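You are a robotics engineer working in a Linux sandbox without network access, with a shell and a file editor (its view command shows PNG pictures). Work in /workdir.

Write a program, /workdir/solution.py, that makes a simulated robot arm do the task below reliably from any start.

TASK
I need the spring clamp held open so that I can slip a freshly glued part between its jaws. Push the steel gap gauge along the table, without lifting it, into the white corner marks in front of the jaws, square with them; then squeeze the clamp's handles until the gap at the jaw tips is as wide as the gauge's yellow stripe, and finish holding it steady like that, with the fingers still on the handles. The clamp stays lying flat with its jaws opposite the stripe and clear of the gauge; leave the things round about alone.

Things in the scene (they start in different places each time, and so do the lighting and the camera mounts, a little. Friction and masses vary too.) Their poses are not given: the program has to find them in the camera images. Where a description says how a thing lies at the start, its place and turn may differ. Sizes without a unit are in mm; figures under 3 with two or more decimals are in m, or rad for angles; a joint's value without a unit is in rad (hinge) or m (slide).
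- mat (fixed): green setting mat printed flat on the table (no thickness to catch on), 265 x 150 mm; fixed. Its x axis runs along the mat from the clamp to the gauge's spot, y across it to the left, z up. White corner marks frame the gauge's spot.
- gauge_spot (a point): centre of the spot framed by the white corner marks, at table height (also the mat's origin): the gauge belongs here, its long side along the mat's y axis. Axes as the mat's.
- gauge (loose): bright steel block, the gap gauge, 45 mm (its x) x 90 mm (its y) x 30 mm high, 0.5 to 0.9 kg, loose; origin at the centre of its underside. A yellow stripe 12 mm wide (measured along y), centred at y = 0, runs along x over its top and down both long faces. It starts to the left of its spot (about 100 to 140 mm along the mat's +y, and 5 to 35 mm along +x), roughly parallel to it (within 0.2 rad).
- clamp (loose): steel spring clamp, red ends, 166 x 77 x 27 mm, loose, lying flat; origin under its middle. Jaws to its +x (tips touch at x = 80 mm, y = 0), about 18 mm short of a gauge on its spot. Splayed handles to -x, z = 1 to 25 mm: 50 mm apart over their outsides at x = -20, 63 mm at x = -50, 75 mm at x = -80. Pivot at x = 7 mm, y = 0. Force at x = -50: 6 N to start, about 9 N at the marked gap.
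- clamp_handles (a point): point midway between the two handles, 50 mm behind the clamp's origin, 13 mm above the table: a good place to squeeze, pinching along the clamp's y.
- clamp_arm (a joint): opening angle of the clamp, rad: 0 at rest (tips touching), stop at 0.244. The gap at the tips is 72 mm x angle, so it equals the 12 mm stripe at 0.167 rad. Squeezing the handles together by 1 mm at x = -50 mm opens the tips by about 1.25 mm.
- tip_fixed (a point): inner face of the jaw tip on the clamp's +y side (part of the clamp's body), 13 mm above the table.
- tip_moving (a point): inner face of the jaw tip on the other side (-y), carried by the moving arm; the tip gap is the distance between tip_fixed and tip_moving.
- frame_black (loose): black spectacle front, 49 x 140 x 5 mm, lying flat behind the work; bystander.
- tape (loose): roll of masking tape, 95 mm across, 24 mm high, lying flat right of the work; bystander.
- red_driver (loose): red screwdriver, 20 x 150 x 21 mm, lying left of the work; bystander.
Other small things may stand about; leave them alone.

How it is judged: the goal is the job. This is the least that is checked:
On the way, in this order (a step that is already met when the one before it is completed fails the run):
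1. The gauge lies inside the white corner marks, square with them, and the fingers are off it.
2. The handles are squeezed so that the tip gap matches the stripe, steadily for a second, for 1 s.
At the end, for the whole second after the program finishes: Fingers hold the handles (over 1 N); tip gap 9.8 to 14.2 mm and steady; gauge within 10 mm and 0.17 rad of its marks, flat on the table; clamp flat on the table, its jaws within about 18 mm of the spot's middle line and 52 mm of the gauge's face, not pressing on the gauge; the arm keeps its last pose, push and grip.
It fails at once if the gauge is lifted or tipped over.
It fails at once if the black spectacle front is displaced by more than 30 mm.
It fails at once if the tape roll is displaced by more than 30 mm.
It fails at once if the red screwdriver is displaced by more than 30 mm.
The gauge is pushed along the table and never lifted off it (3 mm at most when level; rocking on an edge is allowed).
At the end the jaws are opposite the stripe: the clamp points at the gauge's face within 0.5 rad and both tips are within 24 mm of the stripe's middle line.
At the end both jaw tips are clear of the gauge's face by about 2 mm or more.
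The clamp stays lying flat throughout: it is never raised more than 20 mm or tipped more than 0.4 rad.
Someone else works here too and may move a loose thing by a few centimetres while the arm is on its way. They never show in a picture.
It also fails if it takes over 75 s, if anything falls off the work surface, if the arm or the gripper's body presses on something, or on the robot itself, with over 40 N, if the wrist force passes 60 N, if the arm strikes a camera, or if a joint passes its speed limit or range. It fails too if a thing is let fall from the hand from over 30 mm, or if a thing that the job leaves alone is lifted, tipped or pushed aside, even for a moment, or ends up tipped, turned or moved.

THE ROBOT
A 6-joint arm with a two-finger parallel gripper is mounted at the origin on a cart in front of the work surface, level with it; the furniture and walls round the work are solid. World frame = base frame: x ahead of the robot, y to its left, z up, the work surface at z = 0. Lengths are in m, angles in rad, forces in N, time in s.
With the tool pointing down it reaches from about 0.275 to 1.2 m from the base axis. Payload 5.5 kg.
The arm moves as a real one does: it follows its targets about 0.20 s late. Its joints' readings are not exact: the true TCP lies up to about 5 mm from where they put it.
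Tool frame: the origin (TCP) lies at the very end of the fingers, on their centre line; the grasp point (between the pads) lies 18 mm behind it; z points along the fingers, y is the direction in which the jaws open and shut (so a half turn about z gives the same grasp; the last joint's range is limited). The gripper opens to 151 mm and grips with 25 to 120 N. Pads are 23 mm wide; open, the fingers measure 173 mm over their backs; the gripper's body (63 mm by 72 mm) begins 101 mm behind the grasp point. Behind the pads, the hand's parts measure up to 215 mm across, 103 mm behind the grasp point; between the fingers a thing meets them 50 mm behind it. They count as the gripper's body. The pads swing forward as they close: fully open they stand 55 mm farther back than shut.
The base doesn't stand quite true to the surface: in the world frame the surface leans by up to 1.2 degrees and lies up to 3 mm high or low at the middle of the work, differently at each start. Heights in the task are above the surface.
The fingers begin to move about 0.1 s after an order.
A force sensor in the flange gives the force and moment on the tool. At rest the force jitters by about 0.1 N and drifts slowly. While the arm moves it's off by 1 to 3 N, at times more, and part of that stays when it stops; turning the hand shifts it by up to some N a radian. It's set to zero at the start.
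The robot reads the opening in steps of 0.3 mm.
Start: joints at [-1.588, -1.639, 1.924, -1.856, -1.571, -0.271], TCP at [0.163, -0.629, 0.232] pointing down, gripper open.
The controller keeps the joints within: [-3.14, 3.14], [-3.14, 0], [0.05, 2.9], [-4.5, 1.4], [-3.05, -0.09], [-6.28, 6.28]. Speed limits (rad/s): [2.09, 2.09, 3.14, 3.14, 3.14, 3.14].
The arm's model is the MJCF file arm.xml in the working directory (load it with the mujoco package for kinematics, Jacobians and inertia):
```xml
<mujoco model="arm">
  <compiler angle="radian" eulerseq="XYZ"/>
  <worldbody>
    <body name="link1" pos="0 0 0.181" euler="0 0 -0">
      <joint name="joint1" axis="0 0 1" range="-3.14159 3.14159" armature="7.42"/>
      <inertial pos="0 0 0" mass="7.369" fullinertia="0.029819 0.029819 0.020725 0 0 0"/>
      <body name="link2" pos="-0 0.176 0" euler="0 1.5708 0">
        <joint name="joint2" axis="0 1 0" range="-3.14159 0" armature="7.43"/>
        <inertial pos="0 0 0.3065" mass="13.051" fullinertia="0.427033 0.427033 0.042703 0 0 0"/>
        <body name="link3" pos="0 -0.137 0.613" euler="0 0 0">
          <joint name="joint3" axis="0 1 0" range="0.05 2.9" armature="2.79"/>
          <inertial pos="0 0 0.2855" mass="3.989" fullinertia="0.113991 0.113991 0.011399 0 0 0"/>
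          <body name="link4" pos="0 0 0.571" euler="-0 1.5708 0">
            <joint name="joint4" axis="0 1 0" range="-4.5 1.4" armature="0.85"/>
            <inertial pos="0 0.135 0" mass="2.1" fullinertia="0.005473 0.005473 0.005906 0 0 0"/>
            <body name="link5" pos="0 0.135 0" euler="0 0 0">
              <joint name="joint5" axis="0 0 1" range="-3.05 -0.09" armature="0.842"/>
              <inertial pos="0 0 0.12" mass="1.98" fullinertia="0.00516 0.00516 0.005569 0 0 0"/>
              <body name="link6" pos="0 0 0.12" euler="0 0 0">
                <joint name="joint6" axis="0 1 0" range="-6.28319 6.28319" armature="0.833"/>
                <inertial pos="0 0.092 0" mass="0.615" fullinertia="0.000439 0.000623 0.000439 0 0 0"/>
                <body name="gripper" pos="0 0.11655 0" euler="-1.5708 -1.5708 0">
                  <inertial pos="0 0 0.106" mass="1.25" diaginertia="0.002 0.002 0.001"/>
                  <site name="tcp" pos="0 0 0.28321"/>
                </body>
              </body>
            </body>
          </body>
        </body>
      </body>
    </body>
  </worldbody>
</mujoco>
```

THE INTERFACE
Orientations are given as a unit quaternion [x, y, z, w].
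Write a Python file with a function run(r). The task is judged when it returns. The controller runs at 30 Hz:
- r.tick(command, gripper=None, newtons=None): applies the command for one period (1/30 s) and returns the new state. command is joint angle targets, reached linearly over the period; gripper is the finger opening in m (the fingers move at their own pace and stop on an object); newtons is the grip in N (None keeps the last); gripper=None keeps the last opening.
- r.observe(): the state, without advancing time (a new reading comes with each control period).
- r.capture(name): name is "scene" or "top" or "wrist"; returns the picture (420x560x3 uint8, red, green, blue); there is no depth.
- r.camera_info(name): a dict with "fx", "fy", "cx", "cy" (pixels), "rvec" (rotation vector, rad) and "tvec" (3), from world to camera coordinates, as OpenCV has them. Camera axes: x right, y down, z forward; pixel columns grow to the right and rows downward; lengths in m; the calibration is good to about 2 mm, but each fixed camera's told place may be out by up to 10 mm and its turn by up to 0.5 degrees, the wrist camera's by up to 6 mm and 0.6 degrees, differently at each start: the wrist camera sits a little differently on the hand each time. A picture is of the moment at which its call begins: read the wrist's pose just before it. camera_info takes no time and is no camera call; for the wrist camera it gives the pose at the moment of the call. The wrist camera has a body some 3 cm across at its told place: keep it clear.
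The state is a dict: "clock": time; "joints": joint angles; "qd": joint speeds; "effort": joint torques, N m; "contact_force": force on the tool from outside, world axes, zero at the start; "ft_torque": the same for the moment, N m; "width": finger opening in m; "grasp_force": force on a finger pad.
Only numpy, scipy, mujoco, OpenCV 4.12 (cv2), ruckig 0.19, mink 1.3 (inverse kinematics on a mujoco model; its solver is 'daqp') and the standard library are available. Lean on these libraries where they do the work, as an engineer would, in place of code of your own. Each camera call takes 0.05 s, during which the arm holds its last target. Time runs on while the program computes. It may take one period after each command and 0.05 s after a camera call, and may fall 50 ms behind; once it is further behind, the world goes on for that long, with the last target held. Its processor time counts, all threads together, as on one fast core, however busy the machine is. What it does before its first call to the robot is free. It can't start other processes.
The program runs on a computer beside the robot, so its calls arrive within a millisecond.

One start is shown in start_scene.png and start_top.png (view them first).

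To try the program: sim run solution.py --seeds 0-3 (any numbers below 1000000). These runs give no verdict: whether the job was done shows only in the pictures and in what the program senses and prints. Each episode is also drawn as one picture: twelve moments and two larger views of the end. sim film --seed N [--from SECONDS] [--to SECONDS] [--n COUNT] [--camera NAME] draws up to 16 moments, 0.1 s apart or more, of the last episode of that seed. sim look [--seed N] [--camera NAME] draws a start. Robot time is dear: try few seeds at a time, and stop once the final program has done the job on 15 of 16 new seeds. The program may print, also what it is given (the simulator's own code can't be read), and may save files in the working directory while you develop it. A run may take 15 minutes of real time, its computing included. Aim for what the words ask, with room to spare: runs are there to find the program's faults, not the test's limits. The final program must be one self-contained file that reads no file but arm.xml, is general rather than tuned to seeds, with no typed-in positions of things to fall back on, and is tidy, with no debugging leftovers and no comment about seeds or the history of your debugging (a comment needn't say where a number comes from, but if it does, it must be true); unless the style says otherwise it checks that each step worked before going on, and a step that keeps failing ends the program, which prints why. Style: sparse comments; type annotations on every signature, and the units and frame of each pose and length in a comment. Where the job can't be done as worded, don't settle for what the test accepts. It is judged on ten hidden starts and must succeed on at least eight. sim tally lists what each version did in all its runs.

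View /workdir/start_scene.png

View /workdir/start_top.png

```bash
cd /workdir; ls -la; cat arm.xml; sim --help; nproc
```

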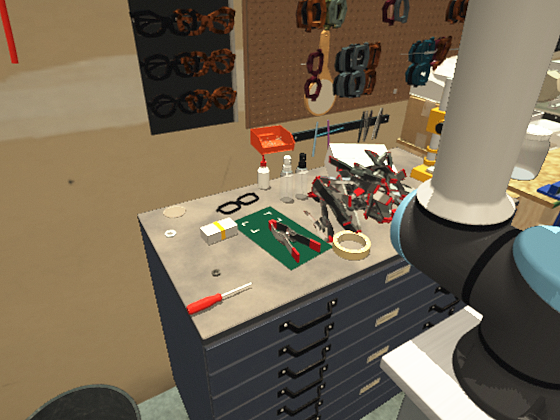

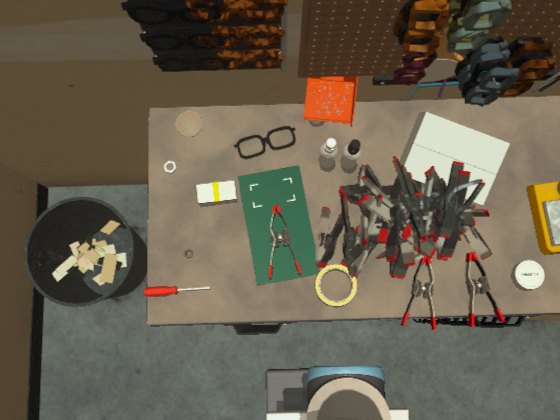

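```text
total 716
drwxr-xr-x  3 agent agent   4096 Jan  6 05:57 .
drwxr-xr-x 23 root  root    4096 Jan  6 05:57 ..
-rw-r--r--  1 agent agent   1917 Jan  1  1970 arm.xml
drwxr-xr-x  2 agent agent   4096 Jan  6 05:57 pics
-rw-r--r--  1 agent agent 377716 Jan  1  1970 start_scene.png
-rw-r--r--  1 agent agent 332680 Jan  1  1970 start_top.png
<mujoco model="arm">
  <compiler angle="radian" eulerseq="XYZ"/>
  <worldbody>
    <body name="link1" pos="0 0 0.181" euler="0 0 -0">
      <joint name="joint1" axis="0 0 1" range="-3.14159 3.14159" armature="7.42"/>
      <inertial pos="0 0 0" mass="7.369" fullinertia="0.029819 0.029819 0.020725 0 0 0"/>
      <body name="link2" pos="-0 0.176 0" euler="0 1.5708 0">
        <joint name="joint2" axis="0 1 0" range="-3.14159 0" armature="7.43"/>
        <inertial pos="0 0 0.3065" mass="13.051" fullinertia="0.427033 0.427033 0.042703 0 0 0"/>
        <body name="link3" pos="0 -0.137 0.613" euler="0 0 0">
          <joint name="joint3" axis="0 1 0" range="0.05 2.9" armature="2.79"/>
          <inertial pos="0 0 0.2855" mass="3.989" fullinertia="0.113991 0.113991 0.011399 0 0 0"/>
          <body name="link4" pos="0 0 0.571" euler="-0 1.5708 0">
            <joint name="joint4" axis="0 1 0" range="-4.5 1.4" armature="0.85"/>
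            <inertial pos="0 0.135 0" mass="2.1" fullinertia="0.005473 0.005473 0.005906 0 0 0"/>
            <body name="link5" pos="0 0.135 0" euler="0 0 0">
              <joint name="joint5" axis="0 0 1" range="-3.05 -0.09" armature="0.842"/>
              <inertial pos="0 0 0.12" mass="1.98" fullinertia="0.00516 0.00516 0.005569 0 0 0"/>
              <body name="link6" pos="0 0 0.12" euler="0 0 0">
                <joint name="joint6" axis="0 1 0" range="-6.28319 6.28319" armature="0.833"/>
                <inertial pos="0 0.092 0" mass="0.615" fullinertia="0.000439 0.000623 0.000439 0 0 0"/>
                <body name="gripper" pos="0 0.11655 0" euler="-1.5708 -1.5708 0">
                  <inertial pos="0 0 0.106" mass="1.25" diaginertia="0.002 0.002 0.001"/>
                  <site name="tcp" pos="0 0 0.28321"/>
                </body>
              </body>
            </body>
          </body>
        </body>
      </body>
    </body>
  </worldbody>
</mujoco>usage: sim [-h] {run,look,film,tally} ...

positional arguments:
  {run,look,film,tally}

options:
  -h, --help            show this help message and exit
4
```

```bash
cd /workdir; for c in run look film tally; do sim $c --help; done; for s in 1 2 3 4 5 6; do sim look --seed $s --camera top; done; sim look --seed 1 --camera wrist; ls pics
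```

```text
usage: sim run [-h] [--seeds SEEDS] [--film] program

positional arguments:
  program

options:
  -h, --help     show this help message and exit
  --seeds SEEDS
  --film
usage: sim look [-h] [--seed SEED] [--camera CAMERA]

options:
  -h, --help       show this help message and exit
  --seed SEED
  --camera CAMERA
usage: sim film [-h] [--seed SEED] [--from START] [--to STOP] [--n N]
                [--camera CAMERA]

options:
  -h, --help       show this help message and exit
  --seed SEED
  --from START
  --to STOP
  --n N
  --camera CAMERA
usage: sim tally [-h] [program]

positional arguments:
  program

options:
  -h, --help  show this help message and exit
picture: /workdir/pics/look_1.png
picture: /workdir/pics/look_2.png
picture: /workdir/pics/look_3.png
picture: /workdir/pics/look_4.png
picture: /workdir/pics/look_5.png
picture: /workdir/pics/look_6.png
picture: /workdir/pics/look_7.png
look_1.png
look_2.png
look_3.png
look_4.png
look_5.png
look_6.png
look_7.png
```

```bash
cd /workdir; python -c "
import cv2,numpy as np
im=[cv2.imread(f'pics/look_{i}.png') for i in range(1,8)]
print([i.shape for i in im])
cv2.imwrite('m.png',np.vstack([np.hstack(im[0:3]),np.hstack(im[3:6])]))
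"
```

View /workdir/m.png

View /workdir/pics/look_7.png

```text
[(420, 560, 3), (420, 560, 3), (420, 560, 3), (420, 560, 3), (420, 560, 3), (420, 560, 3), (420, 560, 3)]
```

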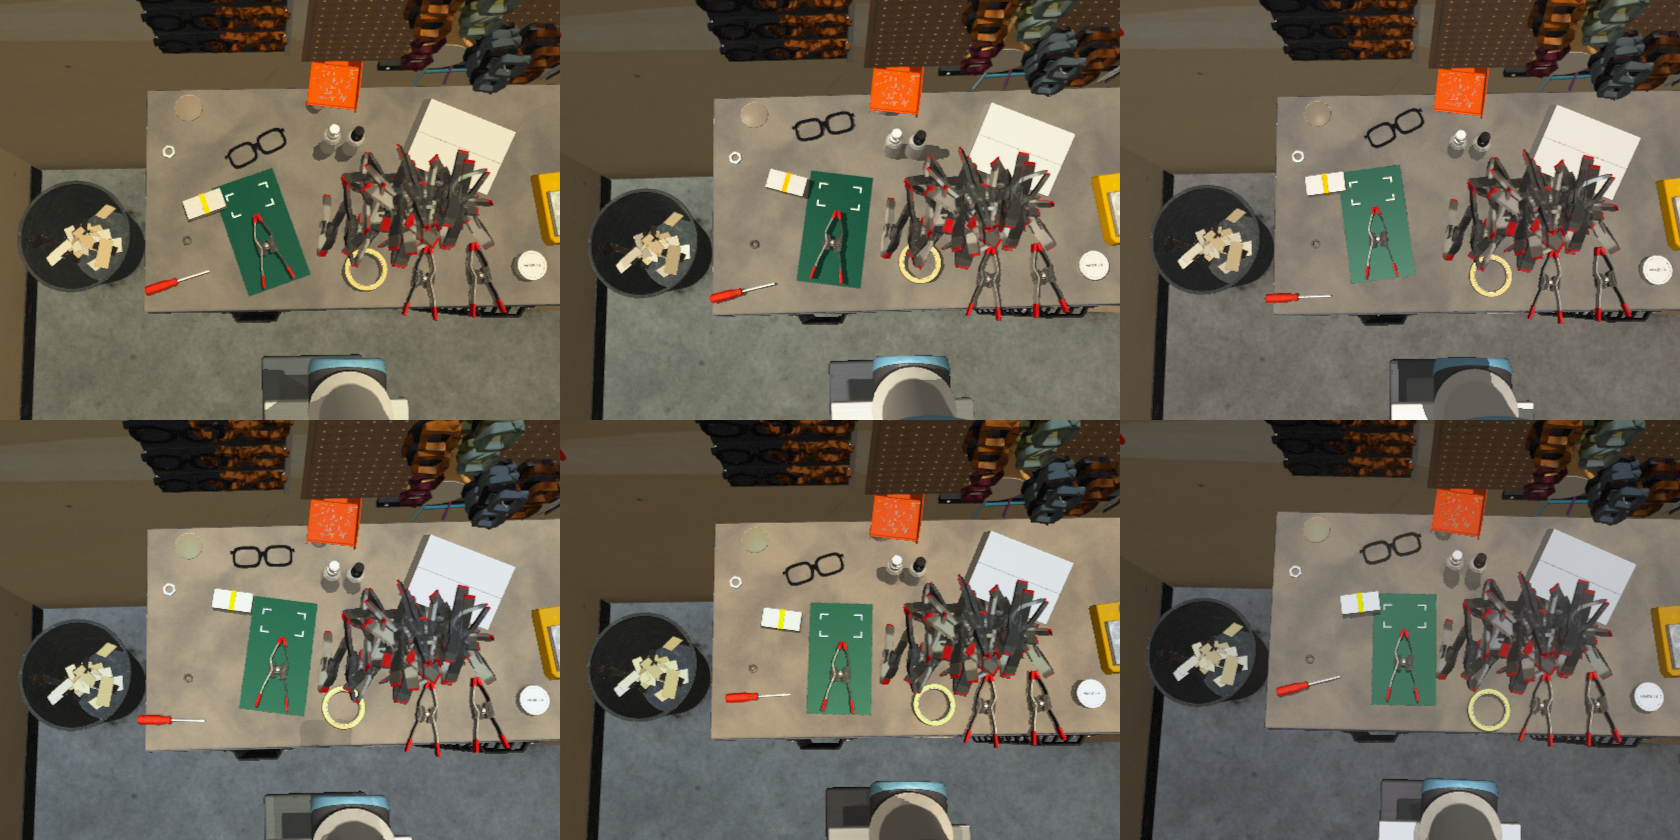

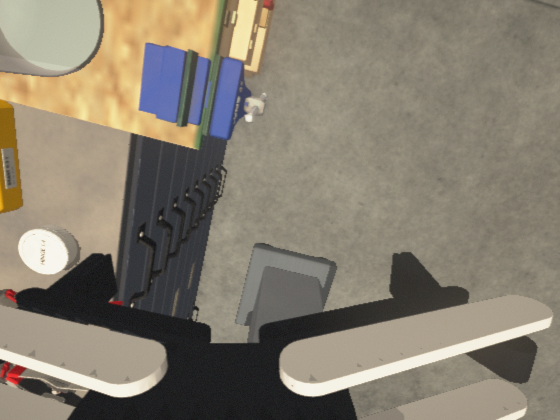

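```bash
cd /workdir; mkdir -p dev; cat > dev/p0.py <<'E'
import numpy as np, cv2, mujoco, pickle
def run(r):
    s=r.observe(); print(s)
    m=mujoco.MjModel.from_xml_path('arm.xml'); d=mujoco.MjData(m)
    d.qpos[:]=s['joints']; mujoco.mj_kinematics(m,d)
    p=d.site_xpos[0]; R=d.site_xmat[0].reshape(3,3); print(p,R)
    out={}
    for n in ['scene','top','wrist']:
        c=r.camera_info(n); Rc=cv2.Rodrigues(np.array(c['rvec'],float))[0]; C=-Rc.T@np.array(c['tvec'])
        print(n,c,C,Rc.T); out[n]=(c,r.capture(n))
    print('in tool',R.T@(C-p),R.T@Rc.T)
    pickle.dump(out,open('dev/p0.pkl','wb'))
E
sim run dev/p0.py --seeds 1; ls dev
```

```text
seed 1: ran (1.45 s)
  peaks (forces smoothed over 0.04 s; joint_speed as a share of its limit): {'wrist_N': 0.04, 'joint_speed': 0.0}
  printed:
    {'clock': 0.0, 'joints': array([-1.58799617, -1.63868978,  1.92420396, -1.85631494, -1.57079301,
           -0.2709889 ]), 'qd': array([-2.29901657e-04,  3.12440956e-06, -5.55257124e-04, -1.35426471e-04,
            9.80128787e-04,  7.72179523e-04]), 'effort': array([ 7.70383664e-01, -4.05045485e+01, -4.70734752e+01, -4.54342693e+00,
            9.16963447e-02,  3.19202196e-02]), 'contact_force': array([0., 0., 0.]), 'ft_torque': array([0.01261403, 0.00840887, 0.0047531 ]), 'grasp_force': 0.0, 'width': 0.15069600000000002}
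    [ 0.16320288 -0.62919823  0.23200288] [[ 2.51076989e-01 -9.67967120e-01 -1.91249452e-07]
     [-9.67967120e-01 -2.51076989e-01  1.92971871e-06]
     [-1.91592260e-06 -2.99384784e-07 -1.00000000e+00]]
    scene {'fx': 366.4579167787167, 'fy': 366.4579167787167, 'cx': 274.8600092598641, 'cy': 214.1709375944768, 'rvec': array([ 1.20115426, -2.11761027,  1.1197332 ]), 'tvec': array([0.44361917, 0.28129138, 0.62171598])} [-0.07496749  0.56420715  0.58181075] [[-0.51442972 -0.48510617  0.70713087]
     [-0.85752792  0.28830291 -0.42606021]
     [ 0.00281655 -0.8255625  -0.56430366]]
    top {'fx': 581.1420482448533, 'fy': 581.1420482448533, 'cx': 276.0028274766226, 'cy': 210.28789468358158, 'rvec': array([ 2.1370182 , -2.17750629,  0.14200464]), 'tvec': array([0.14827893, 0.56372769, 1.27512165])} [0.39977195 0.14441885 1.33605253] [[-0.0189427  -0.99170685  0.12711686]
     [-0.99981676  0.01843805 -0.0051455 ]
     [ 0.00275904 -0.12719104 -0.9918744 ]]
    wrist {'fx': 340.4997469686331, 'fy': 340.4997469686331, 'cx': 283.7560388267963, 'cy': 216.48964439599206, 'rvec': array([-0.38712482,  3.03752733,  0.49118582]), 'tvec': array([-0.01346169,  0.55309708,  0.66390501])} [ 0.17110071 -0.71406122  0.45575056] [[-9.68034162e-01 -2.38040061e-01 -7.90366361e-02]
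     [-2.50818381e-01  9.18697839e-01  3.05097394e-01]
     [-1.46154553e-05  3.15168541e-01 -9.49035716e-01]]
    in tool [ 0.08412712  0.01366224 -0.22374785] [[-2.67156700e-04 -9.49036287e-01 -3.15166708e-01]
     [ 9.99999964e-01 -2.49029301e-04 -9.77858576e-05]
     [ 1.43165824e-05 -3.15166723e-01  9.49036320e-01]]
1 run
p0.pkl
p0.py
```

```bash
cd /workdir; cat > dev/base.py <<'E'
import cv2, mink, mujoco, numpy as np, pickle
from ruckig import InputParameter, Ruckig, Trajectory, Synchronization
from scipy.spatial.transform import Rotation as Rot
DT=1/30
class Arm:
    def __init__(s,r):
        s.r=r; s.m=mujoco.MjModel.from_xml_path('arm.xml'); s.c=mink.Configuration(s.m); s.d=mujoco.MjData(s.m)
        s.t=mink.FrameTask('tcp','site',1.,1.); s.s=r.observe(); s.q=np.array(s.s['joints']); s.log=[]; s.shots=[]
        T=s.fk(s.q); s.p=np.r_[T[:3,3],np.arctan2(T[1,0],T[0,0])]
    def fk(s,q):
        s.d.qpos[:]=q; mujoco.mj_kinematics(s.m,s.d); T=np.eye(4); T[:3,:3]=s.d.site_xmat[0].reshape(3,3); T[:3,3]=s.d.site_xpos[0]; return T
    def go(s,p,**k):
        T=np.eye(4); T[:3,:3]=Rot.from_euler('xz',[np.pi,p[3]]).as_matrix(); T[:3,3]=p[:3]
        s.t.set_target(mink.SE3.from_matrix(T)); s.c.update(s.q)
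        for _ in range(3): s.c.integrate_inplace(mink.solve_ik(s.c,[s.t],1.,'daqp',1e-9),1.)
        s.q=s.c.q.copy(); s.p=np.array(p); s.s=s.r.tick(s.q,**k)
        s.log.append(np.r_[s.s['clock'],p[:3],s.fk(s.s['joints'])[:3,3],s.s['contact_force'],s.s['width'],s.s['grasp_force']])
    def move(s,p,v=.4,stop=None):
        i=InputParameter(4); i.current_position=list(s.p); i.target_position=list(p); i.max_velocity=[v]*3+[1.6]; i.max_acceleration=[.8]*3+[4]; i.max_jerk=[5]*3+[25]; i.synchronization=Synchronization.Phase
        t=Trajectory(4); Ruckig(4).calculate(i,t)
        for k in np.arange(DT,t.duration+DT,DT):
            s.go(t.at_time(min(k,t.duration))[0])
            if stop and stop(): return True
    def wait(s,t,**k):
        for _ in range(int(t*30)): s.go(s.p,**k)
    def shot(s,n='wrist'):
        st=s.r.observe(); c=s.r.camera_info(n); s.shots.append(dict(n=n,c=c,T=s.fk(st['joints']),w=st['width'],t=st['clock'],im=s.r.capture(n))); return s.shots[-1]
def mat(sh):
    c=sh['c']; h=cv2.cvtColor(sh['im'],cv2.COLOR_RGB2HSV); m=cv2.inRange(h,(60,90,30),(90,255,255))
    cs=max(cv2.findContours(m,0,1)[0],key=cv2.contourArea)[:,0].astype(float)
    R=cv2.Rodrigues(np.array(c['rvec']))[0]; C=-R.T@c['tvec']
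    d=np.c_[(cs[:,0]-c['cx'])/c['fx'],(cs[:,1]-c['cy'])/c['fy'],np.ones(len(cs))]@R
    P=(C-d*(C[2]/d[:,2:]))[:,:2]
    (x,y),(w,hh),a=cv2.minAreaRect((P*1000).astype(np.float32)); a=np.radians(a+(90 if hh>w else 0)); a=(a+np.pi/2)%np.pi-np.pi/2
    print('mat',x,y,w,hh,a); return np.array([x,y])/1000,a
E
cat dev/base.py > dev/p1.py; cat >> dev/p1.py <<'E'
def run(r):
    a=Arm(r); c,yaw=mat(a.shot('top')); a.shot('scene')
    R=Rot.from_euler('z',yaw).as_matrix()[:2,:2]; o=c+R@[.08,0]
    P=lambda x,y,z,t:np.r_[o+R@[x,y],z,yaw+t]
    a.move([.2,-.5,.33,-1.3]); a.move(P(-.07,0,.3,-np.pi/2),.6)
    for p,w in [(P(-.05,.08,.18,-np.pi/2),.15),(P(0,.12,.12,-np.pi/2),.015),(P(-.06,.05,.15,0),.06),(P(-.15,0,.1,0),.09),(P(.07,0,.12,-np.pi),.06),(P(0,0,.03,-np.pi/2),0.)]:
        a.wait(.05,gripper=w); a.move(p); a.wait(.7); a.shot()
    a.shot('scene')
    for w in (0.,.06):
        a.wait(1,gripper=w)
        a.move(P(0,0,.012-w/10,-np.pi/2),.05); a.wait(.5); f=a.s['contact_force'][2]
        a.move(P(0,0,-.02,-np.pi/2),.006,lambda:a.s['contact_force'][2]-f>3); print('touch',w,a.log[-1])
        a.move(a.p+[0,0,.02,0],.05); a.wait(.3); a.shot()
    pickle.dump((a.shots,np.array(a.log)),open('dev/p1.pkl','wb'))
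E
sim run dev/p1.py --seeds 1; python -c "
import pickle,cv2,numpy as np
s,l=pickle.load(open('dev/p1.pkl','rb'))
im=[x['im'][...,::-1] for x in s[2:]]
cv2.imwrite('m.png',np.vstack([np.hstack(im[i:i+3]) for i in (0,3,6)]))
"
```

View /workdir/m.png

```text
seed 1: ran (27.12 s)
  peaks (forces smoothed over 0.04 s; joint_speed as a share of its limit): {'wrist_N': 25.09, 'joint_speed': 0.8}
  printed:
    mat 524.1228637695312 174.6446533203125 262.62322998046875 147.61924743652344 0.321968153017796
    touch 0.0 [ 2.00500000e+01  6.00012021e-01  1.99959389e-01  8.07846097e-04
      6.00031027e-01  1.99982382e-01  1.97634148e-03 -2.03542009e+00
      1.94898688e-01  7.40063782e+00  0.00000000e+00  3.75319811e+00]
    touch 0.06 [ 2.48667000e+01  6.00012021e-01  1.99959389e-01 -4.79215390e-03
      6.00041630e-01  1.99958463e-01 -3.60258424e-03 -1.20625335e+00
      3.74400555e-01  6.65638546e+00  6.00600000e-02  3.28752467e+00]
seed 1 drawn, picture: /workdir/pics/film_2_1.png
1 run
```

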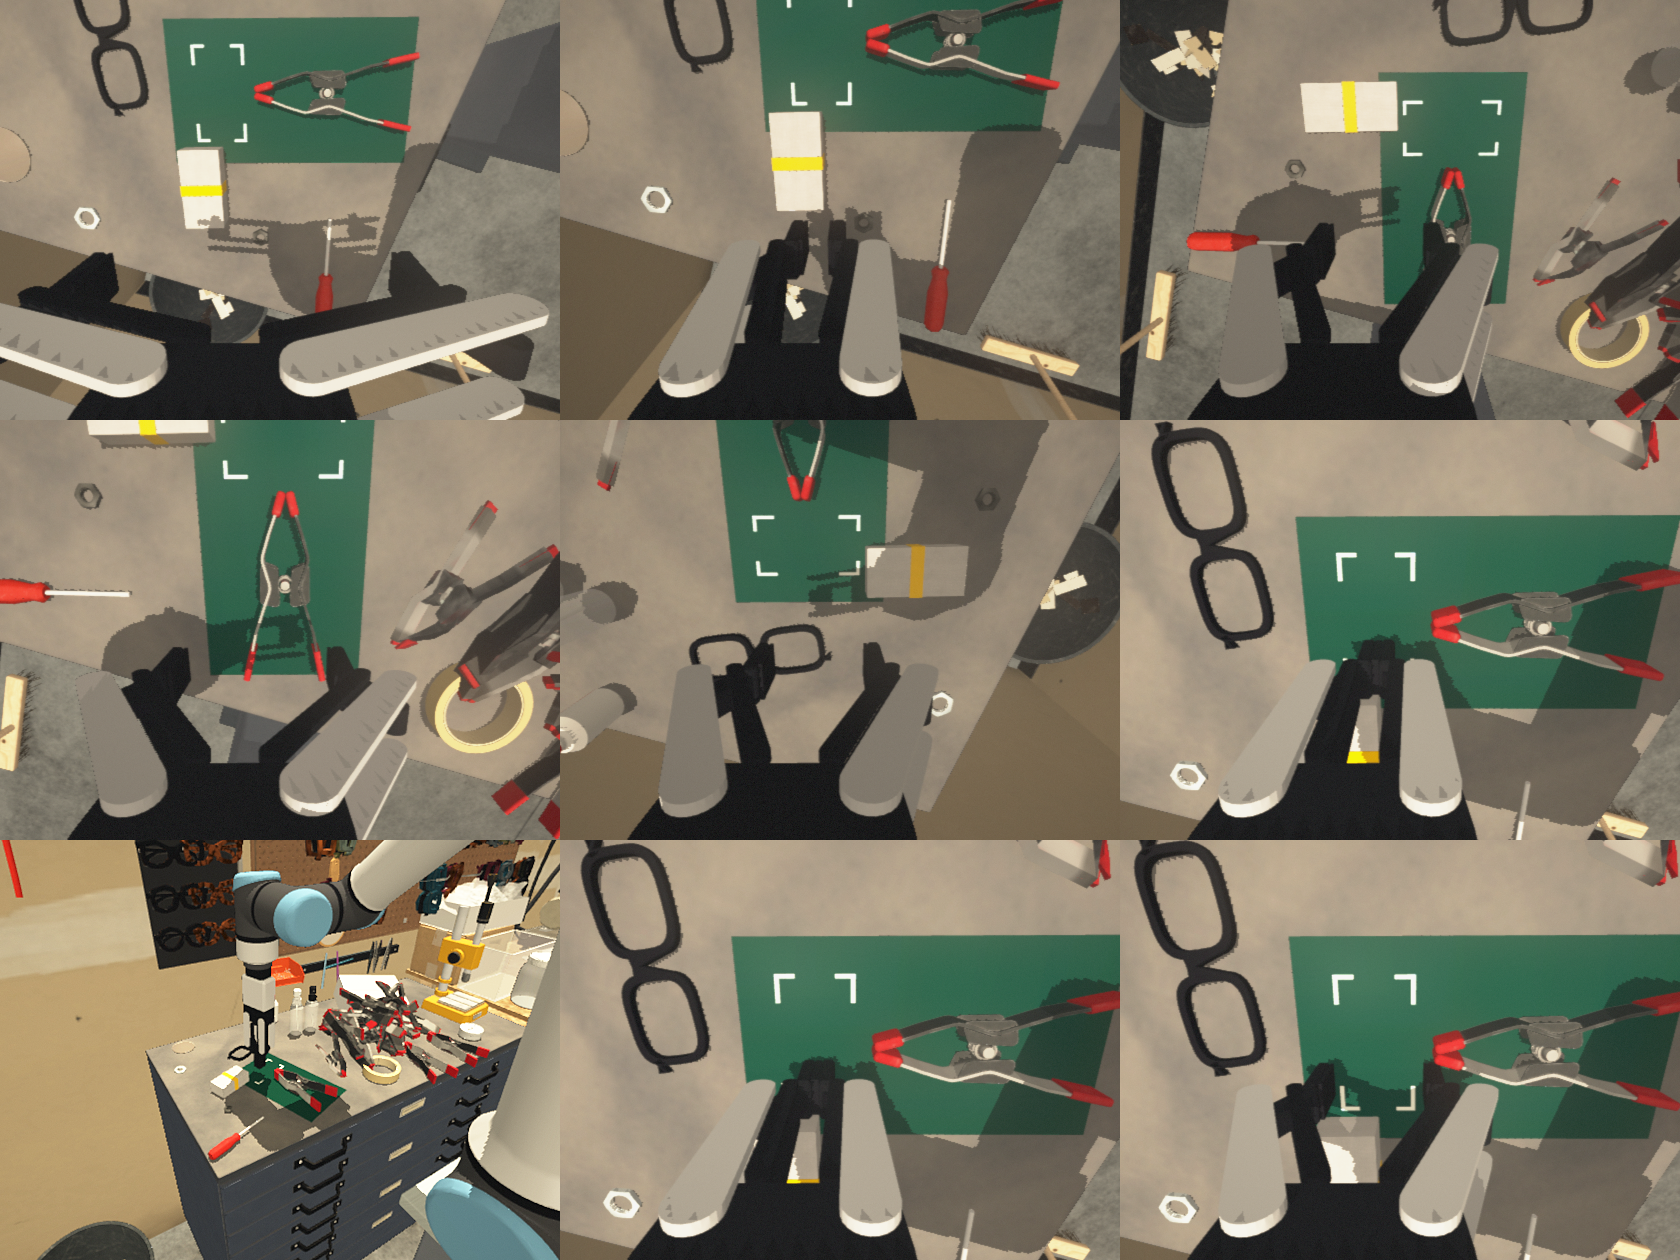

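```bash
cd /workdir; cat > dev/a1.py <<'E'
import pickle,cv2,numpy as np
from scipy.spatial.transform import Rotation as Rot
from scipy.optimize import least_squares
np.set_printoptions(precision=4,suppress=True,linewidth=160)
s,l=pickle.load(open('dev/p1.pkl','rb'))
i=np.argmax(l[:,9]>3); print(l[i-4:i+18][:,[0,3,6,7,8,9,11]])
print('track',np.abs(l[:,1:4]-l[:,4:7]).max(0))
def P(sh):
    c=sh['c'];K=np.array([[c['fx'],0,c['cx']],[0,c['fy'],c['cy']],[0,0,1]]);T=np.eye(4);T[:3,:3]=cv2.Rodrigues(np.array(c['rvec']))[0];T[:3,3]=c['tvec'];return K,T
for sh in s:
    if sh['n']=='wrist': print((np.linalg.inv(sh['T'])@np.linalg.inv(P(sh)[1]))[:3,3],sh['w'])
M=np.eye(4);M[:3,:3]=Rot.from_euler('z',.322).as_matrix();M[:3,3]=[.6,.2,.002]
def rect(sh,z):
    K,T=P(sh);G=np.array([[.00025,0,-.24],[0,-.00025,.09],[0,0,z],[0,0,1]])
    return cv2.warpPerspective(sh['im'][...,::-1],K@(T@M)[:3]@G,(1300,720),flags=cv2.INTER_CUBIC|cv2.WARP_INVERSE_MAP)
cv2.imwrite('m.png',np.vstack([rect(s[2],0),rect(s[5],0.0)]))
E
python dev/a1.py
```

View /workdir/m.png

View /workdir/pics/film_2_1.png

```text
[[ 1.7333  0.3245  0.3277 -0.9722 -0.7101 -0.7392  0.    ]
 [ 1.7667  0.3239  0.3273 -2.1753 -0.6059  0.5154  0.    ]
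 [ 1.8     0.3232  0.3268 -2.06   -0.0818  2.0661  0.    ]
 [ 1.8333  0.3224  0.3264 -0.5108 -0.6612  2.7687  0.    ]
 [ 1.8667  0.3216  0.3259 -1.3962 -0.7828  4.5225  0.    ]
 [ 1.9     0.3208  0.3253 -0.1839 -0.5238  2.0024  0.    ]
 [ 1.9333  0.3199  0.3247  1.4555 -0.3348 -0.5963  0.    ]
 [ 1.9667  0.3191  0.3241 -1.035   0.7973  0.8541  0.    ]
 [ 2.      0.3182  0.3234 -0.6345 -0.8114 -1.1492  0.    ]
 [ 2.0333  0.3173  0.3226 -0.7995 -0.0387  0.01    0.    ]
 [ 2.0667  0.3164  0.3218 -0.8412 -0.0244  0.0522  0.    ]
 [ 2.1     0.3155  0.321  -0.299  -0.1409 -0.1642  0.    ]
 [ 2.1333  0.3146  0.3201 -2.5921  2.5538 -0.6457  0.    ]
 [ 2.1667  0.3138  0.3193  1.7637  1.0946 -1.4675  0.    ]
 [ 2.2     0.3129  0.3184  1.8717  1.79   -2.2936  0.    ]
 [ 2.2333  0.312   0.3175  3.8974  0.9696 -1.426   0.    ]
 [ 2.2667  0.3111  0.3166  2.3101 -0.0049  1.5127  0.    ]
 [ 2.3     0.3102  0.3156  2.6652  0.8202  0.3804  0.    ]
 [ 2.3333  0.3094  0.3147  0.3498 -0.0486  0.957   0.    ]
 [ 2.3667  0.3085  0.3139  1.6495  1.1988  1.0896  0.    ]
 [ 2.4     0.3077  0.3131  0.9714 -1.3958  2.5615  0.    ]
 [ 2.4333  0.307   0.3122 -0.8298 -2.0316 -0.1306  0.    ]]
track [0.0512 0.1176 0.0445]
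[ 0.0841  0.0137 -0.2237] 0.149877
[ 0.0841  0.0137 -0.2237] 0.015015
[ 0.0841  0.0137 -0.2237] 0.06006
[ 0.0842  0.0137 -0.2238] 0.09009
[ 0.0841  0.0137 -0.2237] 0.06006
[ 0.0841  0.0137 -0.2237] -0.0
[ 0.0842  0.0137 -0.2238] 0.0
[ 0.0841  0.0137 -0.2237] 0.06006
```

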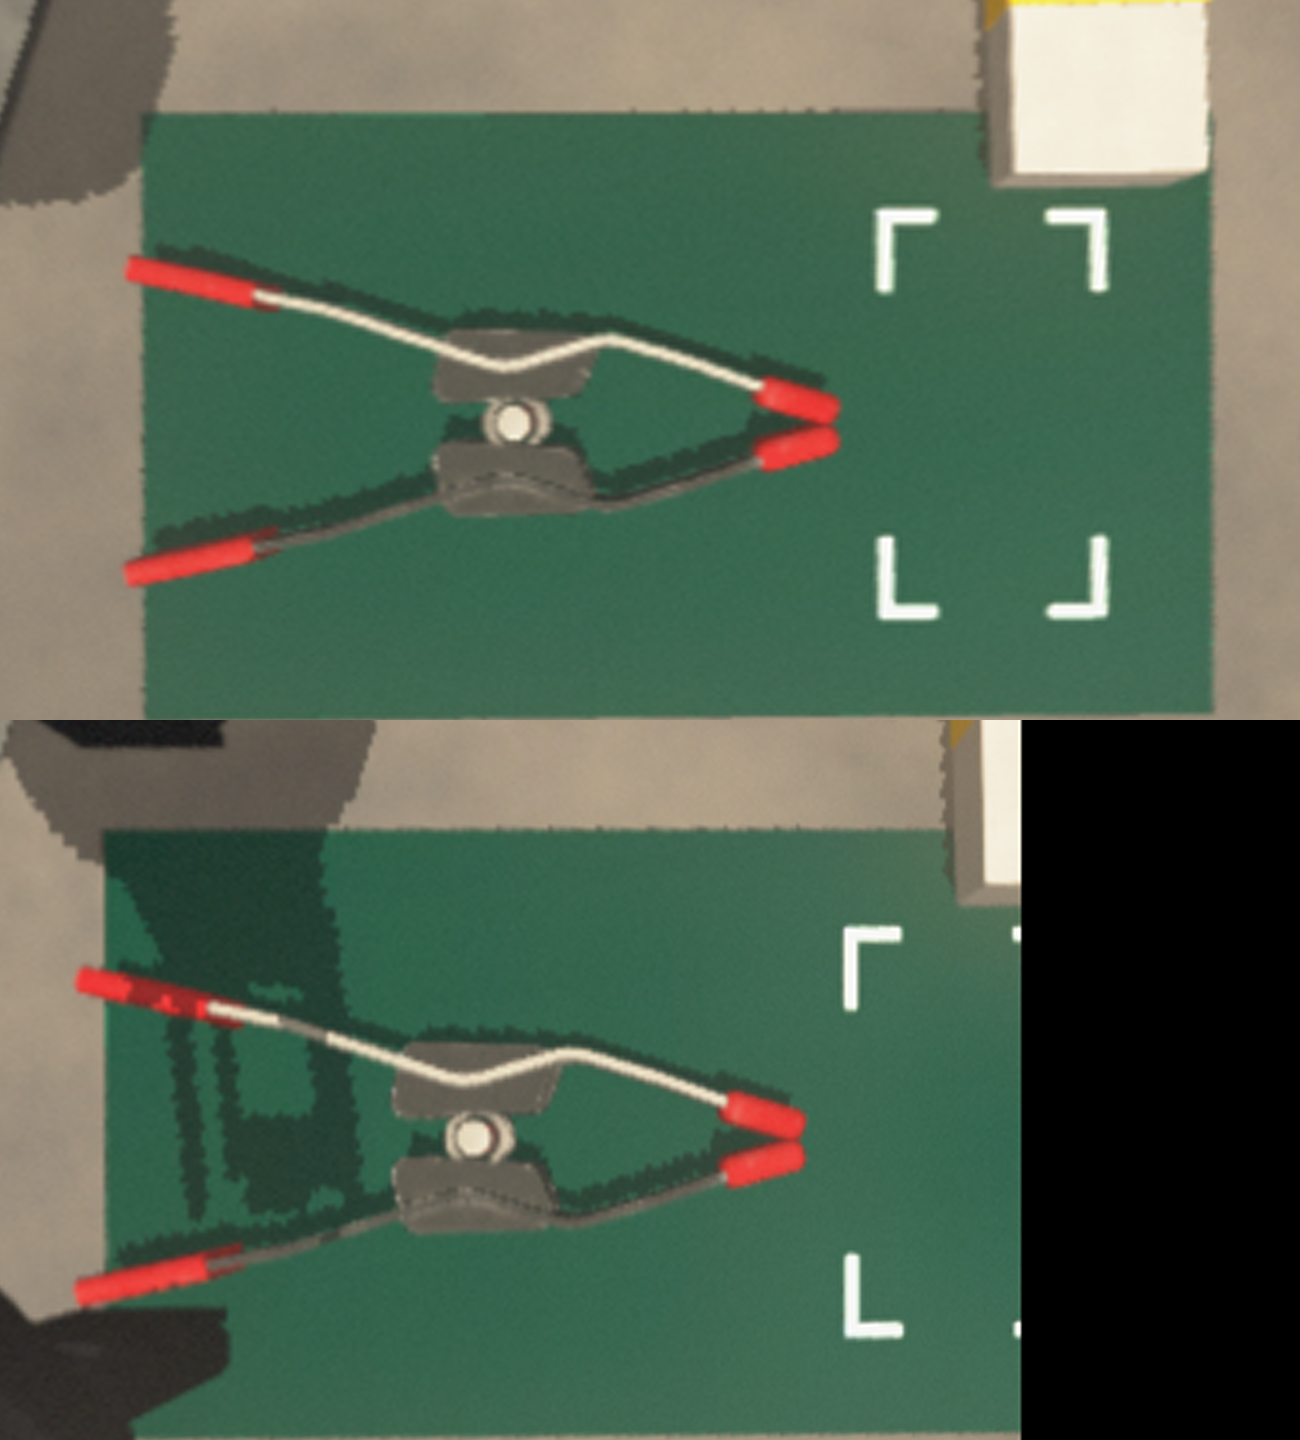

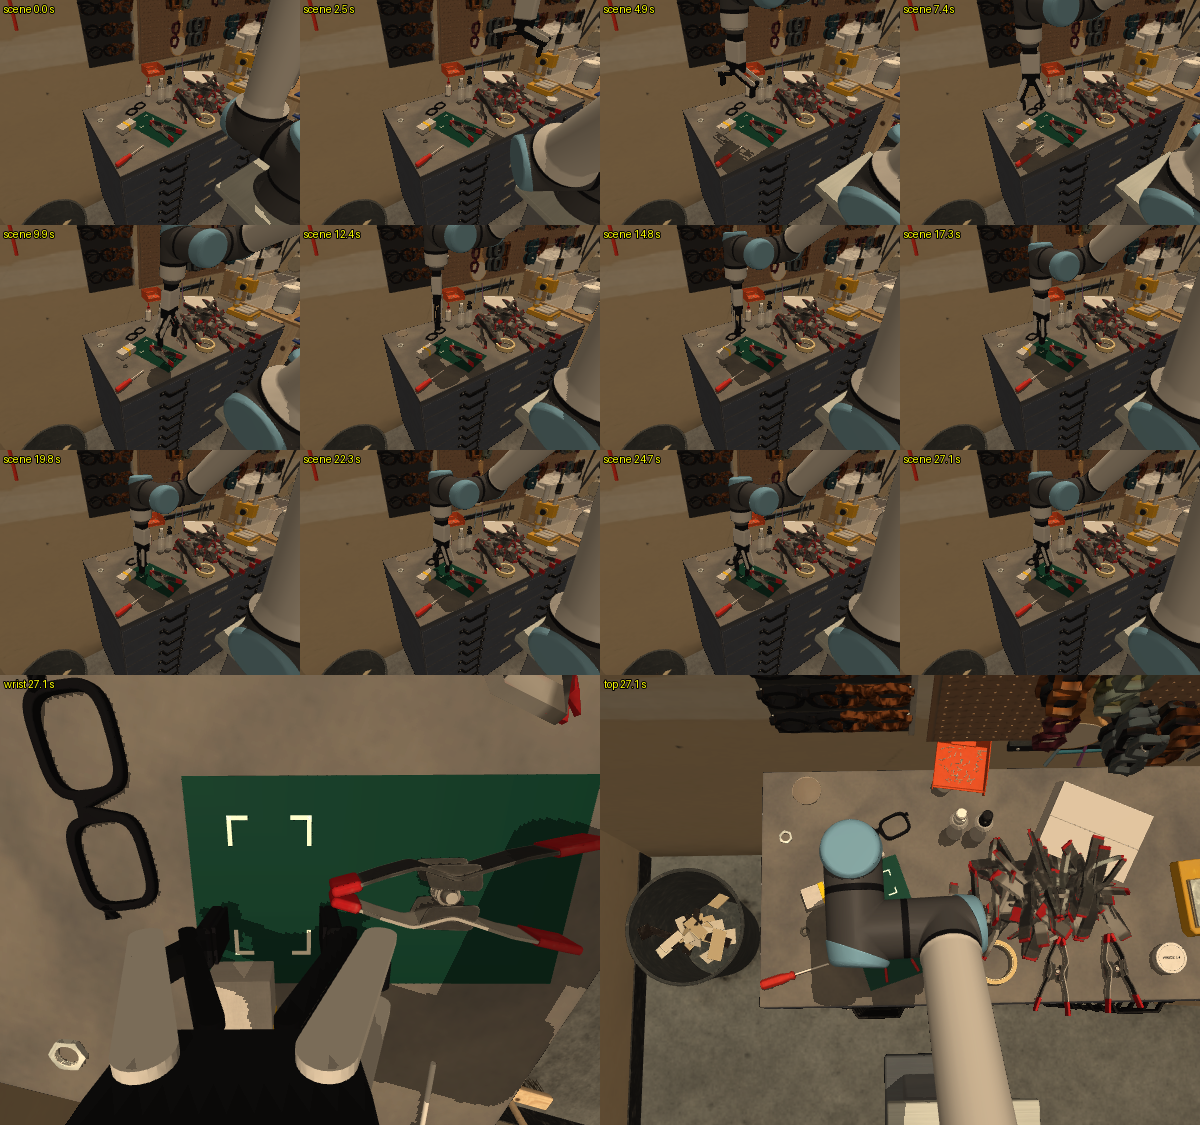

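```bash
cd /workdir; cat > dev/vis.py <<'E'
"""Push the gap gauge into its marks, then hold the spring clamp open to the stripe's width.

Lengths are in m, angles in rad, forces in N, times in s. A Transform is a 4x4 matrix.
Mat frame: origin at the gauge's spot, x from the clamp to the spot, y to the left, z up.
A planar pose is (x, y, yaw) and a hand pose (x, y, z, yaw), both in the mat frame.
"""
from dataclasses import dataclass
from itertools import combinations
from typing import Any, Callable

import cv2
import mink
import mujoco
import numpy as np
from numpy.typing import ArrayLike
from ruckig import InputParameter, Ruckig, Synchronization, Trajectory
from scipy.ndimage import map_coordinates
from scipy.optimize import least_squares
from scipy.spatial.transform import Rotation

Array = np.ndarray
Transform = np.ndarray

# Mat frame, m: the mat's outline and the inner and outer corner of the white marks.
MAT_X = (-0.210, 0.055)
MAT_HALF_Y = 0.075
MARK_INNER = np.array([0.0255, 0.048])
MARK_OUTER = np.array([0.0285, 0.051])

# Gauge frame, m.
GAUGE_HALF = np.array([0.0225, 0.045])
GAUGE_HEIGHT = 0.030
STRIPE_WIDTH = 0.012

# Clamp frame, m: the jaw tips, the pivot, and the middles of the red sleeves.
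TIP_X = 0.080
PIVOT_X = 0.007
CLAMP_MID_Z = 0.013
JAW_SLEEVE_X = 0.072
HANDLE_SLEEVE = np.array([-0.068, 0.0325])


class StepFailed(Exception):
    """A step of the job could not be completed."""


def transform(position: ArrayLike, rotvec: ArrayLike) -> Transform:
    matrix = np.eye(4)
    matrix[:3, :3] = Rotation.from_rotvec(rotvec).as_matrix()
    matrix[:3, 3] = position
    return matrix


def turned(points: ArrayLike, yaw: float) -> Array:
    c, s = np.cos(yaw), np.sin(yaw)
    return np.asarray(points) @ np.array([[c, s], [-s, c]])


def placed(points: ArrayLike, pose: Array) -> Array:
    """Mat (x, y) of points given in the frame of a thing with this planar pose."""
    return turned(points, pose[2]) + pose[:2]


def wrapped(angle: float, period: float) -> float:
    return (angle + period / 2) % period - period / 2


@dataclass
class View:
    """An RGB picture, its camera matrix (pixels) and the camera's pose in some frame."""

    image: Array
    intrinsics: Array
    pose: Transform

    def homography(self, height: float) -> Array:
        """Maps (x, y) in the plane z = height to pixels."""
        plane = np.array([[1, 0, 0], [0, 1, 0], [0, 0, height], [0, 0, 1.0]])
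        return self.intrinsics @ np.linalg.inv(self.pose)[:3] @ plane

    def project(self, points: Array, height: float) -> Array:
        return cv2.perspectiveTransform(points[None].astype(float), self.homography(height))[0]

    def locate(self, pixels: Array, height: float) -> Array:
        inverse = np.linalg.inv(self.homography(height))
        return cv2.perspectiveTransform(pixels[None].astype(float), inverse)[0]

    def channels(self) -> list[Array]:
        return list(cv2.split(self.image.astype(np.float32)))

    def green(self) -> Array:
        red, green, _ = self.channels()
        return np.clip(green - red, 0, None)

    def yellow(self) -> Array:
        red, green, blue = self.channels()
        return (np.minimum(red, green) - blue) / (np.maximum(red, green) + 20)

    def red(self) -> Array:
        red, green, blue = self.channels()
        return (red - np.maximum(green, blue)) / (red + 20)


def blobs(mask: Array, least: int) -> list[Array]:
    """Pixel coordinates (column, row) of each patch of at least so many pixels."""
    count, labels, stats, _ = cv2.connectedComponentsWithStats(mask.astype(np.uint8))
    found = []
    for i in range(1, count):
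        left, top, width, height, area = stats[i]
        if area >= least:
            inside = labels[top:top + height, left:left + width] == i
            found.append(np.argwhere(inside)[:, ::-1] + [left, top])
    return found


def rectangle(points: Array) -> tuple[Array, float, float]:
    """Centre (x, y, heading of the long side), length and width of the box round points."""
    centre, (a, b), degrees = cv2.minAreaRect(points.astype(np.float32))
    heading = np.radians(degrees + (90 if b > a else 0))
    return np.array([*centre, heading]), max(a, b), min(a, b)


def edge_samples(start: ArrayLike, end: ArrayLike, normal: ArrayLike, count: int) -> Array:
    """Rows (x, y, normal x, normal y) along a straight edge."""
    return np.hstack([np.linspace(start, end, count), np.tile(normal, (count, 1))])


def find_edges(view: View, signal: Array, edges: Array, height: float, reach: float,
               contrast: float) -> tuple[Array, Array]:
    """Search along each sample's normal for the steepest fall of signal.

    Returns the edge points' pixels and which samples had a fall of at least contrast.
    """
    step, span = 0.0002, 5
    offsets = np.arange(-reach - span * step, reach + span * step, step)
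    points = edges[:, None, :2] + offsets[:, None] * edges[:, None, 2:]
    pixels = view.project(points.reshape(-1, 2), height)
    profile = map_coordinates(signal, pixels.T[::-1], order=1, cval=np.nan).reshape(len(edges), -1)
    fall = np.nan_to_num(profile[:, :-2 * span] - profile[:, 2 * span:])
    peak = fall.max(axis=1)
    weight = np.clip(fall - 0.6 * peak[:, None], 0, None) + 1e-9
    shift = weight @ offsets[span:-span] / weight.sum(axis=1)
    seen = (peak > contrast) & np.isfinite(profile).all(axis=1)
    return view.project(edges[:, :2] + shift[:, None] * edges[:, 2:], height), seen


def mat_edges() -> Array:
    """Edge samples of the mat's outline and marks, with normals pointing out of the green."""
    near, far = MAT_X
    side = MAT_HALF_Y - 0.005
    rows = [edge_samples((near, -side), (near, side), (-1, 0), 12),
            edge_samples((far, -side), (far, side), (1, 0), 12)]
    for sy in (-1, 1):
        y = sy * MAT_HALF_Y
        rows.append(edge_samples((near + 0.005, y), (far - 0.005, y), (0, sy), 24))
        for sx in (-1, 1):
            for (x, y), out in ((MARK_INNER, 1), (MARK_OUTER, -1)):
                mirror = [sx, sy, sx, sy]
                rows.append(edge_samples((x, 0.034), (x, 0.044), (out, 0), 3) * mirror)
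                rows.append(edge_samples((0.017, y), (0.022, y), (0, out), 3) * mirror)
    return np.vstack(rows)


def find_mat(view: View) -> Transform:
    """Rough pose of the mat in the world, from an overhead view posed in the world."""
    for pixels in sorted(blobs(view.green() > 18, 1000), key=len, reverse=True):
        (x, y, heading), length, width = rectangle(view.locate(pixels, 0.0))
        if abs(length - np.ptp(MAT_X)) < 0.02 and abs(width - 2 * MAT_HALF_Y) < 0.02:
            yaw = wrapped(heading, np.pi)  # the marks are at the end away from the robot
            origin = placed([-np.mean(MAT_X), 0], np.array([x, y, yaw]))
            return transform([*origin, 0], [0, 0, yaw])
    raise StepFailed("the mat is not in the overhead picture")


class Survey:
    """Fits the mat's pose in the world and the wrist camera's mounting error to wrist views."""

    # Expected size of the errors: position (m) and rotation (rad) of the mat, then the camera.
    PRIOR = np.repeat([0.02, 0.02, 0.004, 0.007], 3)
    EDGE_NOISE = 0.0006

    def __init__(self, rough_mat: Transform) -> None:
        self.rough_mat = rough_mat
        self.errors = np.zeros(12)
        self.edges = mat_edges()
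        self.sightings: list[tuple[View, Array, Array]] = []

    def mat(self, errors: Array) -> Transform:
        return self.rough_mat @ transform(errors[:3], errors[3:6])

    def in_mat_frame(self, view: View, errors: Array) -> View:
        mount = transform(errors[6:9], errors[9:])
        return View(view.image, view.intrinsics, np.linalg.inv(self.mat(errors)) @ view.pose @ mount)

    def add(self, view: View) -> View:
        """Refine the fit with a view posed in the world; return it posed in the mat frame."""
        guess = self.in_mat_frame(view, self.errors)
        green = view.green()
        passes = (0.03, 0.006, 0.002) if len(self.sightings) < 2 else (0.0025,)
        for reach in passes:
            edges = self.edges if reach < 0.01 else self.edges[self.on_outline()]
            pixels, seen = find_edges(guess, green, edges, 0.0, reach, contrast=10)
            if seen.sum() < 20:
                raise StepFailed("the wrist camera does not see the mat")
            sightings = [*self.sightings, (view, pixels[seen], edges[seen])]
            self.errors = least_squares(
                self.residuals, self.errors, x_scale=self.PRIOR, loss="soft_l1",
                max_nfev=12, ftol=1e-4, args=(sightings,)).x
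            guess = self.in_mat_frame(view, self.errors)
        self.sightings = sightings
        return guess

    def on_outline(self) -> Array:
        return (np.abs(self.edges[:, :2]) > MARK_OUTER + 0.001).any(axis=1)

    def residuals(self, errors: Array, sightings: list[tuple[View, Array, Array]]) -> Array:
        parts = [errors / self.PRIOR]
        for view, pixels, edges in sightings:
            miss = self.in_mat_frame(view, errors).locate(pixels, 0.0) - edges[:, :2]
            parts.append((miss * edges[:, 2:]).sum(axis=1) / self.EDGE_NOISE)
        return np.concatenate(parts)


def find_gauge(view: View) -> Array | None:
    """Planar pose of the gauge from its yellow stripe, in a view posed in the mat frame."""
    yellow = view.yellow()
    half_x, half_y = GAUGE_HALF[0], STRIPE_WIDTH / 2
    candidates = []
    for pixels in blobs(yellow > 0.42, 100):
        pose, length, width = rectangle(view.locate(pixels, GAUGE_HEIGHT))
        if 0.040 < length < 0.065 and 0.008 < width < 0.022 and np.hypot(*pose[:2]) < 0.23:
            candidates.append(pose)
    if len(candidates) != 1:
        return None
    pose = candidates[0]
    pose[2] = wrapped(pose[2], np.pi)

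    for reach in (0.008, 0.002):
        eye_x = turned(view.pose[:2, 3] - pose[:2], -pose[2])[0]
        groups = []
        for s in (-1, 1):
            side = edge_samples((-0.019, s * half_y), (0.019, s * half_y), (0, s), 20)
            end = edge_samples((s * half_x, -0.003), (s * half_x, 0.003), (s, 0), 5)
            # The stripe runs down the faces: on a face in view it ends at the table.
            groups += [(side, GAUGE_HEIGHT), (end, 0.0 if s * eye_x > half_x else GAUGE_HEIGHT)]
        points, model = [], []
        for edges, height in groups:
            posed = np.hstack([placed(edges[:, :2], pose), turned(edges[:, 2:], pose[2])])
            pixels, seen = find_edges(view, yellow, posed, height, reach, contrast=0.15)
            points.append(view.locate(pixels, height)[seen])
            model.append(edges[seen])
        points, model = np.vstack(points), np.vstack(model)
        if len(points) < 40:
            return None

        def misses(p: Array) -> Array:
            return ((turned(points - p[:2], -p[2]) - model[:, :2]) * model[:, 2:]).sum(axis=1)

        pose = least_squares(misses, pose, loss="soft_l1", f_scale=0.0005, gtol=None, ftol=1e-5).x
    return pose


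def red_sleeves(view: View) -> list[Array]:
    """Mat (x, y) of the pixels of each red patch, taken at the clamp's mid height."""
    return [view.locate(pixels, CLAMP_MID_Z) for pixels in blobs(view.red() > 0.35, 25)]


def find_clamp(view: View) -> Array | None:
    """Planar pose of the shut clamp from its red ends, in a view posed in the mat frame."""
    middles = [patch.mean(axis=0) for patch in red_sleeves(view)]
    middles = [p for p in middles if -0.28 < p[0] < 0.04 and abs(p[1]) < 0.12]
    model = np.array([[JAW_SLEEVE_X, 0], HANDLE_SLEEVE, HANDLE_SLEEVE * [1, -1]])
    best, least = None, 0.006
    for a, b in combinations(sorted(middles, key=lambda p: -p[1]), 2):
        base = (a + b) / 2
        axis = turned(a - b, -np.pi / 2) / np.linalg.norm(a - b)
        expected = base + (JAW_SLEEVE_X - HANDLE_SLEEVE[0]) * axis
        jaws = [p for p in middles if np.linalg.norm(p - expected) < 0.02]
        if not jaws:
            continue
        seen = np.array([np.mean(jaws, axis=0), a, b])
        yaw = np.arctan2(*(seen[0] - base)[::-1])
        pose = np.array([*(seen - turned(model, yaw)).mean(axis=0), yaw])
        miss = np.abs(placed(model, pose) - seen).max()
        if miss < least:
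            best, least = pose, miss
    return best
E
cat > dev/a2.py <<'E'
import sys,pickle,time; sys.path.insert(0,'dev')
from vis import *
np.set_printoptions(precision=2,suppress=True,linewidth=160)
s,l=pickle.load(open('dev/p1.pkl','rb'))
i=np.argmax((l[:,9]>6)&(l[:,0]>18)); print(l[i-4:i+14][:,[0,3,6,7,8,9,11]]*[1,1e3,1e3,1,1,1,1])
def V(sh):
    c=sh['c'];K=np.array([[c['fx'],0,c['cx']],[0,c['fy'],c['cy']],[0,0,1]]);return View(sh['im'],K,np.linalg.inv(transform(c['tvec'],c['rvec'])))
S=Survey(find_mat(V(s[0])))
W=[V(x) for x in s if x['n']=='wrist']
for v in W:
    t=time.time(); g=S.add(v); t1=time.time(); G=find_gauge(g); C=find_clamp(g)
    print(S.errors*1e3,len(S.sightings[-1][1]),round(t1-t,3),round(time.time()-t1,3))
for v,px,e in S.sightings:
    g=S.in_mat_frame(v,S.errors); m=(g.locate(px,0)-e[:,:2])*1e3; r=(m*e[:,2:]).sum(1)
    G=find_gauge(g); C=find_clamp(g)
    print('rms',np.median(abs(r)).round(2),None if G is None else G*1e3,None if C is None else C*1e3)
    print('    ',[(round(float(x)*1e3,1),round(float(np.median(m[(e[:,k]==x)&(e[:,2+k]!=0),k])),1)) for k in (0,1) for x in np.unique(e[e[:,2+k]!=0,k])])
    print('    ',[p.mean(0)*1e3 for p in red_sleeves(g) if abs(p.mean(0)[1])<.06])
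print(S.mat(S.errors)*1e3)
E
python dev/a2.py
```

```text
[[ 19.92   1.61   2.75   0.36   0.02   0.37   0.  ]
 [ 19.95   1.41   2.57   0.33   0.24   0.17   0.  ]
 [ 19.98   1.21   2.36   0.03   0.29   0.33   0.  ]
 [ 20.02   1.01   2.18   0.27   0.21   0.07   0.  ]
 [ 20.05   0.81   1.98  -2.04   0.19   7.4    3.75]
 [ 20.08   0.84   1.98  -5.51  -0.19  13.42   6.58]
 [ 20.12   1.05   1.92  -8.47  -0.29  19.36   9.55]
 [ 20.15   1.64   1.86 -10.75  -0.97  23.22  11.57]
 [ 20.18   2.72   1.91 -11.42  -1.17  24.46  12.18]
 [ 20.22   4.17   1.9  -10.1   -0.47  21.29  10.49]
 [ 20.25   5.81   2.01  -5.35  -0.4   11.34   5.62]
 [ 20.28   7.47   2.17   0.35   0.32  -0.48   0.01]
 [ 20.32   9.14   2.57   0.13   0.23  -0.79   0.  ]
 [ 20.35  10.81   3.33   0.6    0.15  -0.68   0.  ]
 [ 20.38  12.47   4.31   1.11   0.09  -0.08   0.  ]
 [ 20.42  14.14   5.53   0.81   0.82  -0.82   0.  ]
 [ 20.45  15.81   6.85   1.2    0.64  -1.33   0.  ]
 [ 20.48  17.44   8.3    0.6    0.19  -0.96   0.  ]]
[ 10.73 -11.82   2.34  -1.72  19.33   5.42   0.38   0.36   0.22  -0.71  -1.36   0.15] 113 0.113 0.043
[ 10.53 -14.28   2.17  -4.07  22.07   1.4    0.37   0.42   0.23   4.72  -1.97   3.88] 64 0.099 0.04
[  8.13 -14.92   1.86   4.16  24.32  -4.27   1.21  -2.04  -0.53  -1.18  -0.38  10.68] 52 0.091 0.034
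[  7.19 -15.88   1.67   4.23  21.85  -3.04   2.66  -3.47  -0.82  -2.25  -1.39   9.47] 53 0.071 0.028
[  6.14 -16.76   1.72  -1.16  22.18  -2.75   3.8   -2.42  -0.62   2.44  -1.44   8.71] 85 0.13 0.038
[  6.06 -16.75   1.89   3.23  20.84  -2.32   3.93  -3.54  -0.82  -0.35  -1.8    8.79] 82 0.096 0.032
[  6.03 -16.74   2.03   3.99  19.9   -2.07   3.95  -3.63  -0.82  -0.58  -1.86   8.78] 78 0.071 0.032
[  5.99 -16.71   2.17   4.38  18.86  -1.83   3.95  -3.69  -0.82  -0.73  -1.86   8.88] 98 0.082 0.026
rms 0.19 [ 21.81 101.86  19.52] [-124.63   -1.07  -11.86]
     [(-210.0, -0.1), (-28.5, 0.1), (-25.5, 0.7), (25.5, -0.5), (28.5, 0.2), (55.0, 0.1), (-75.0, 0.2), (-51.0, 0.0), (-48.0, 0.5), (48.0, -0.5), (51.0, 0.5), (75.0, 0.1)]
     [array([-194.29,  -33.55]), array([-49.55,  -1.97]), array([-194.05,   33.05])]
rms 0.18 [ 22.2  101.82  13.63] None
     [(-210.0, -0.0), (-28.5, 0.4), (-25.5, 0.8), (25.5, -0.4), (28.5, 0.0), (55.0, -0.1), (48.0, -0.3), (51.0, -0.3), (75.0, 0.2)]
     [array([-185.5 ,  -28.61]), array([-50.91,  -2.07]), array([-193.83,   32.92])]
rms 0.1 [ 20.67 101.74  14.89] None
     [(-210.0, 3.7), (-75.0, 0.0), (-51.0, -0.3), (-48.0, 0.4), (48.0, -0.4), (51.0, -0.1), (75.0, -0.2)]
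     [array([-51.85,  -1.74])]
rms 0.27 None [-125.39   -1.    -10.17]
     [(-210.0, 5.4), (-25.5, 1.6), (-75.0, -0.0), (-51.0, -0.3), (-48.0, 0.4), (48.0, -0.7), (51.0, 0.1), (75.0, -0.3)]
     [array([-49.77,  -1.77]), array([-195.06,   33.17]), array([-195.35,  -33.75])]
rms 0.27 [ 21.01 101.26  15.94] None
     [(-28.5, -0.4), (-25.5, 0.2), (25.5, -1.3), (28.5, -0.3), (55.0, -0.5), (-75.0, -0.0), (-51.0, -0.2), (-48.0, 0.3), (48.0, -0.4), (51.0, -0.1), (75.0, -0.3)]
     [array([-51.48,  -2.46])]
rms 0.1 None [-124.88   -0.52   -7.9 ]
     [(-210.0, -0.1), (-28.5, -0.2), (-25.5, 0.4), (25.5, -0.7), (28.5, 0.3), (55.0, 0.0), (-75.0, -0.1), (-51.0, 0.1), (-48.0, 0.6), (75.0, 0.0)]
     [array([-192.78,  -33.2 ]), array([-51.07,  -1.1 ]), array([-194.79,   33.26])]
rms 0.12 None [-123.93   -0.45   -8.58]
     [(-210.0, -0.1), (-28.5, -0.3), (-25.5, 0.5), (25.5, -0.7), (28.5, 0.2), (55.0, 0.0), (-75.0, -0.1), (-51.0, 0.0), (-48.0, 0.6), (75.0, 0.0)]
     [array([-189.78,  -33.  ]), array([-51.09,  -1.08]), array([-194.9 ,   33.27])]
rms 0.21 None [-123.27   -0.36   -8.89]
     [(-210.0, -0.1), (-28.5, -0.3), (-25.5, 0.7), (25.5, -0.9), (28.5, 0.3), (55.0, 0.1), (-75.0, -0.1), (-51.0, 0.3), (-48.0, 0.6), (48.0, -0.5), (51.0, 1.0), (75.0, -0.0)]
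     [array([-187.62,  -32.82]), array([-51.14,  -1.  ]), array([-195.04,   33.32])]
[[ 949.87 -312.04   19.29  608.52]
 [ 312.06  950.06    1.74  184.37]
 [ -18.87    4.37  999.81    2.17]
 [   0.      0.      0.   1000.  ]]
```

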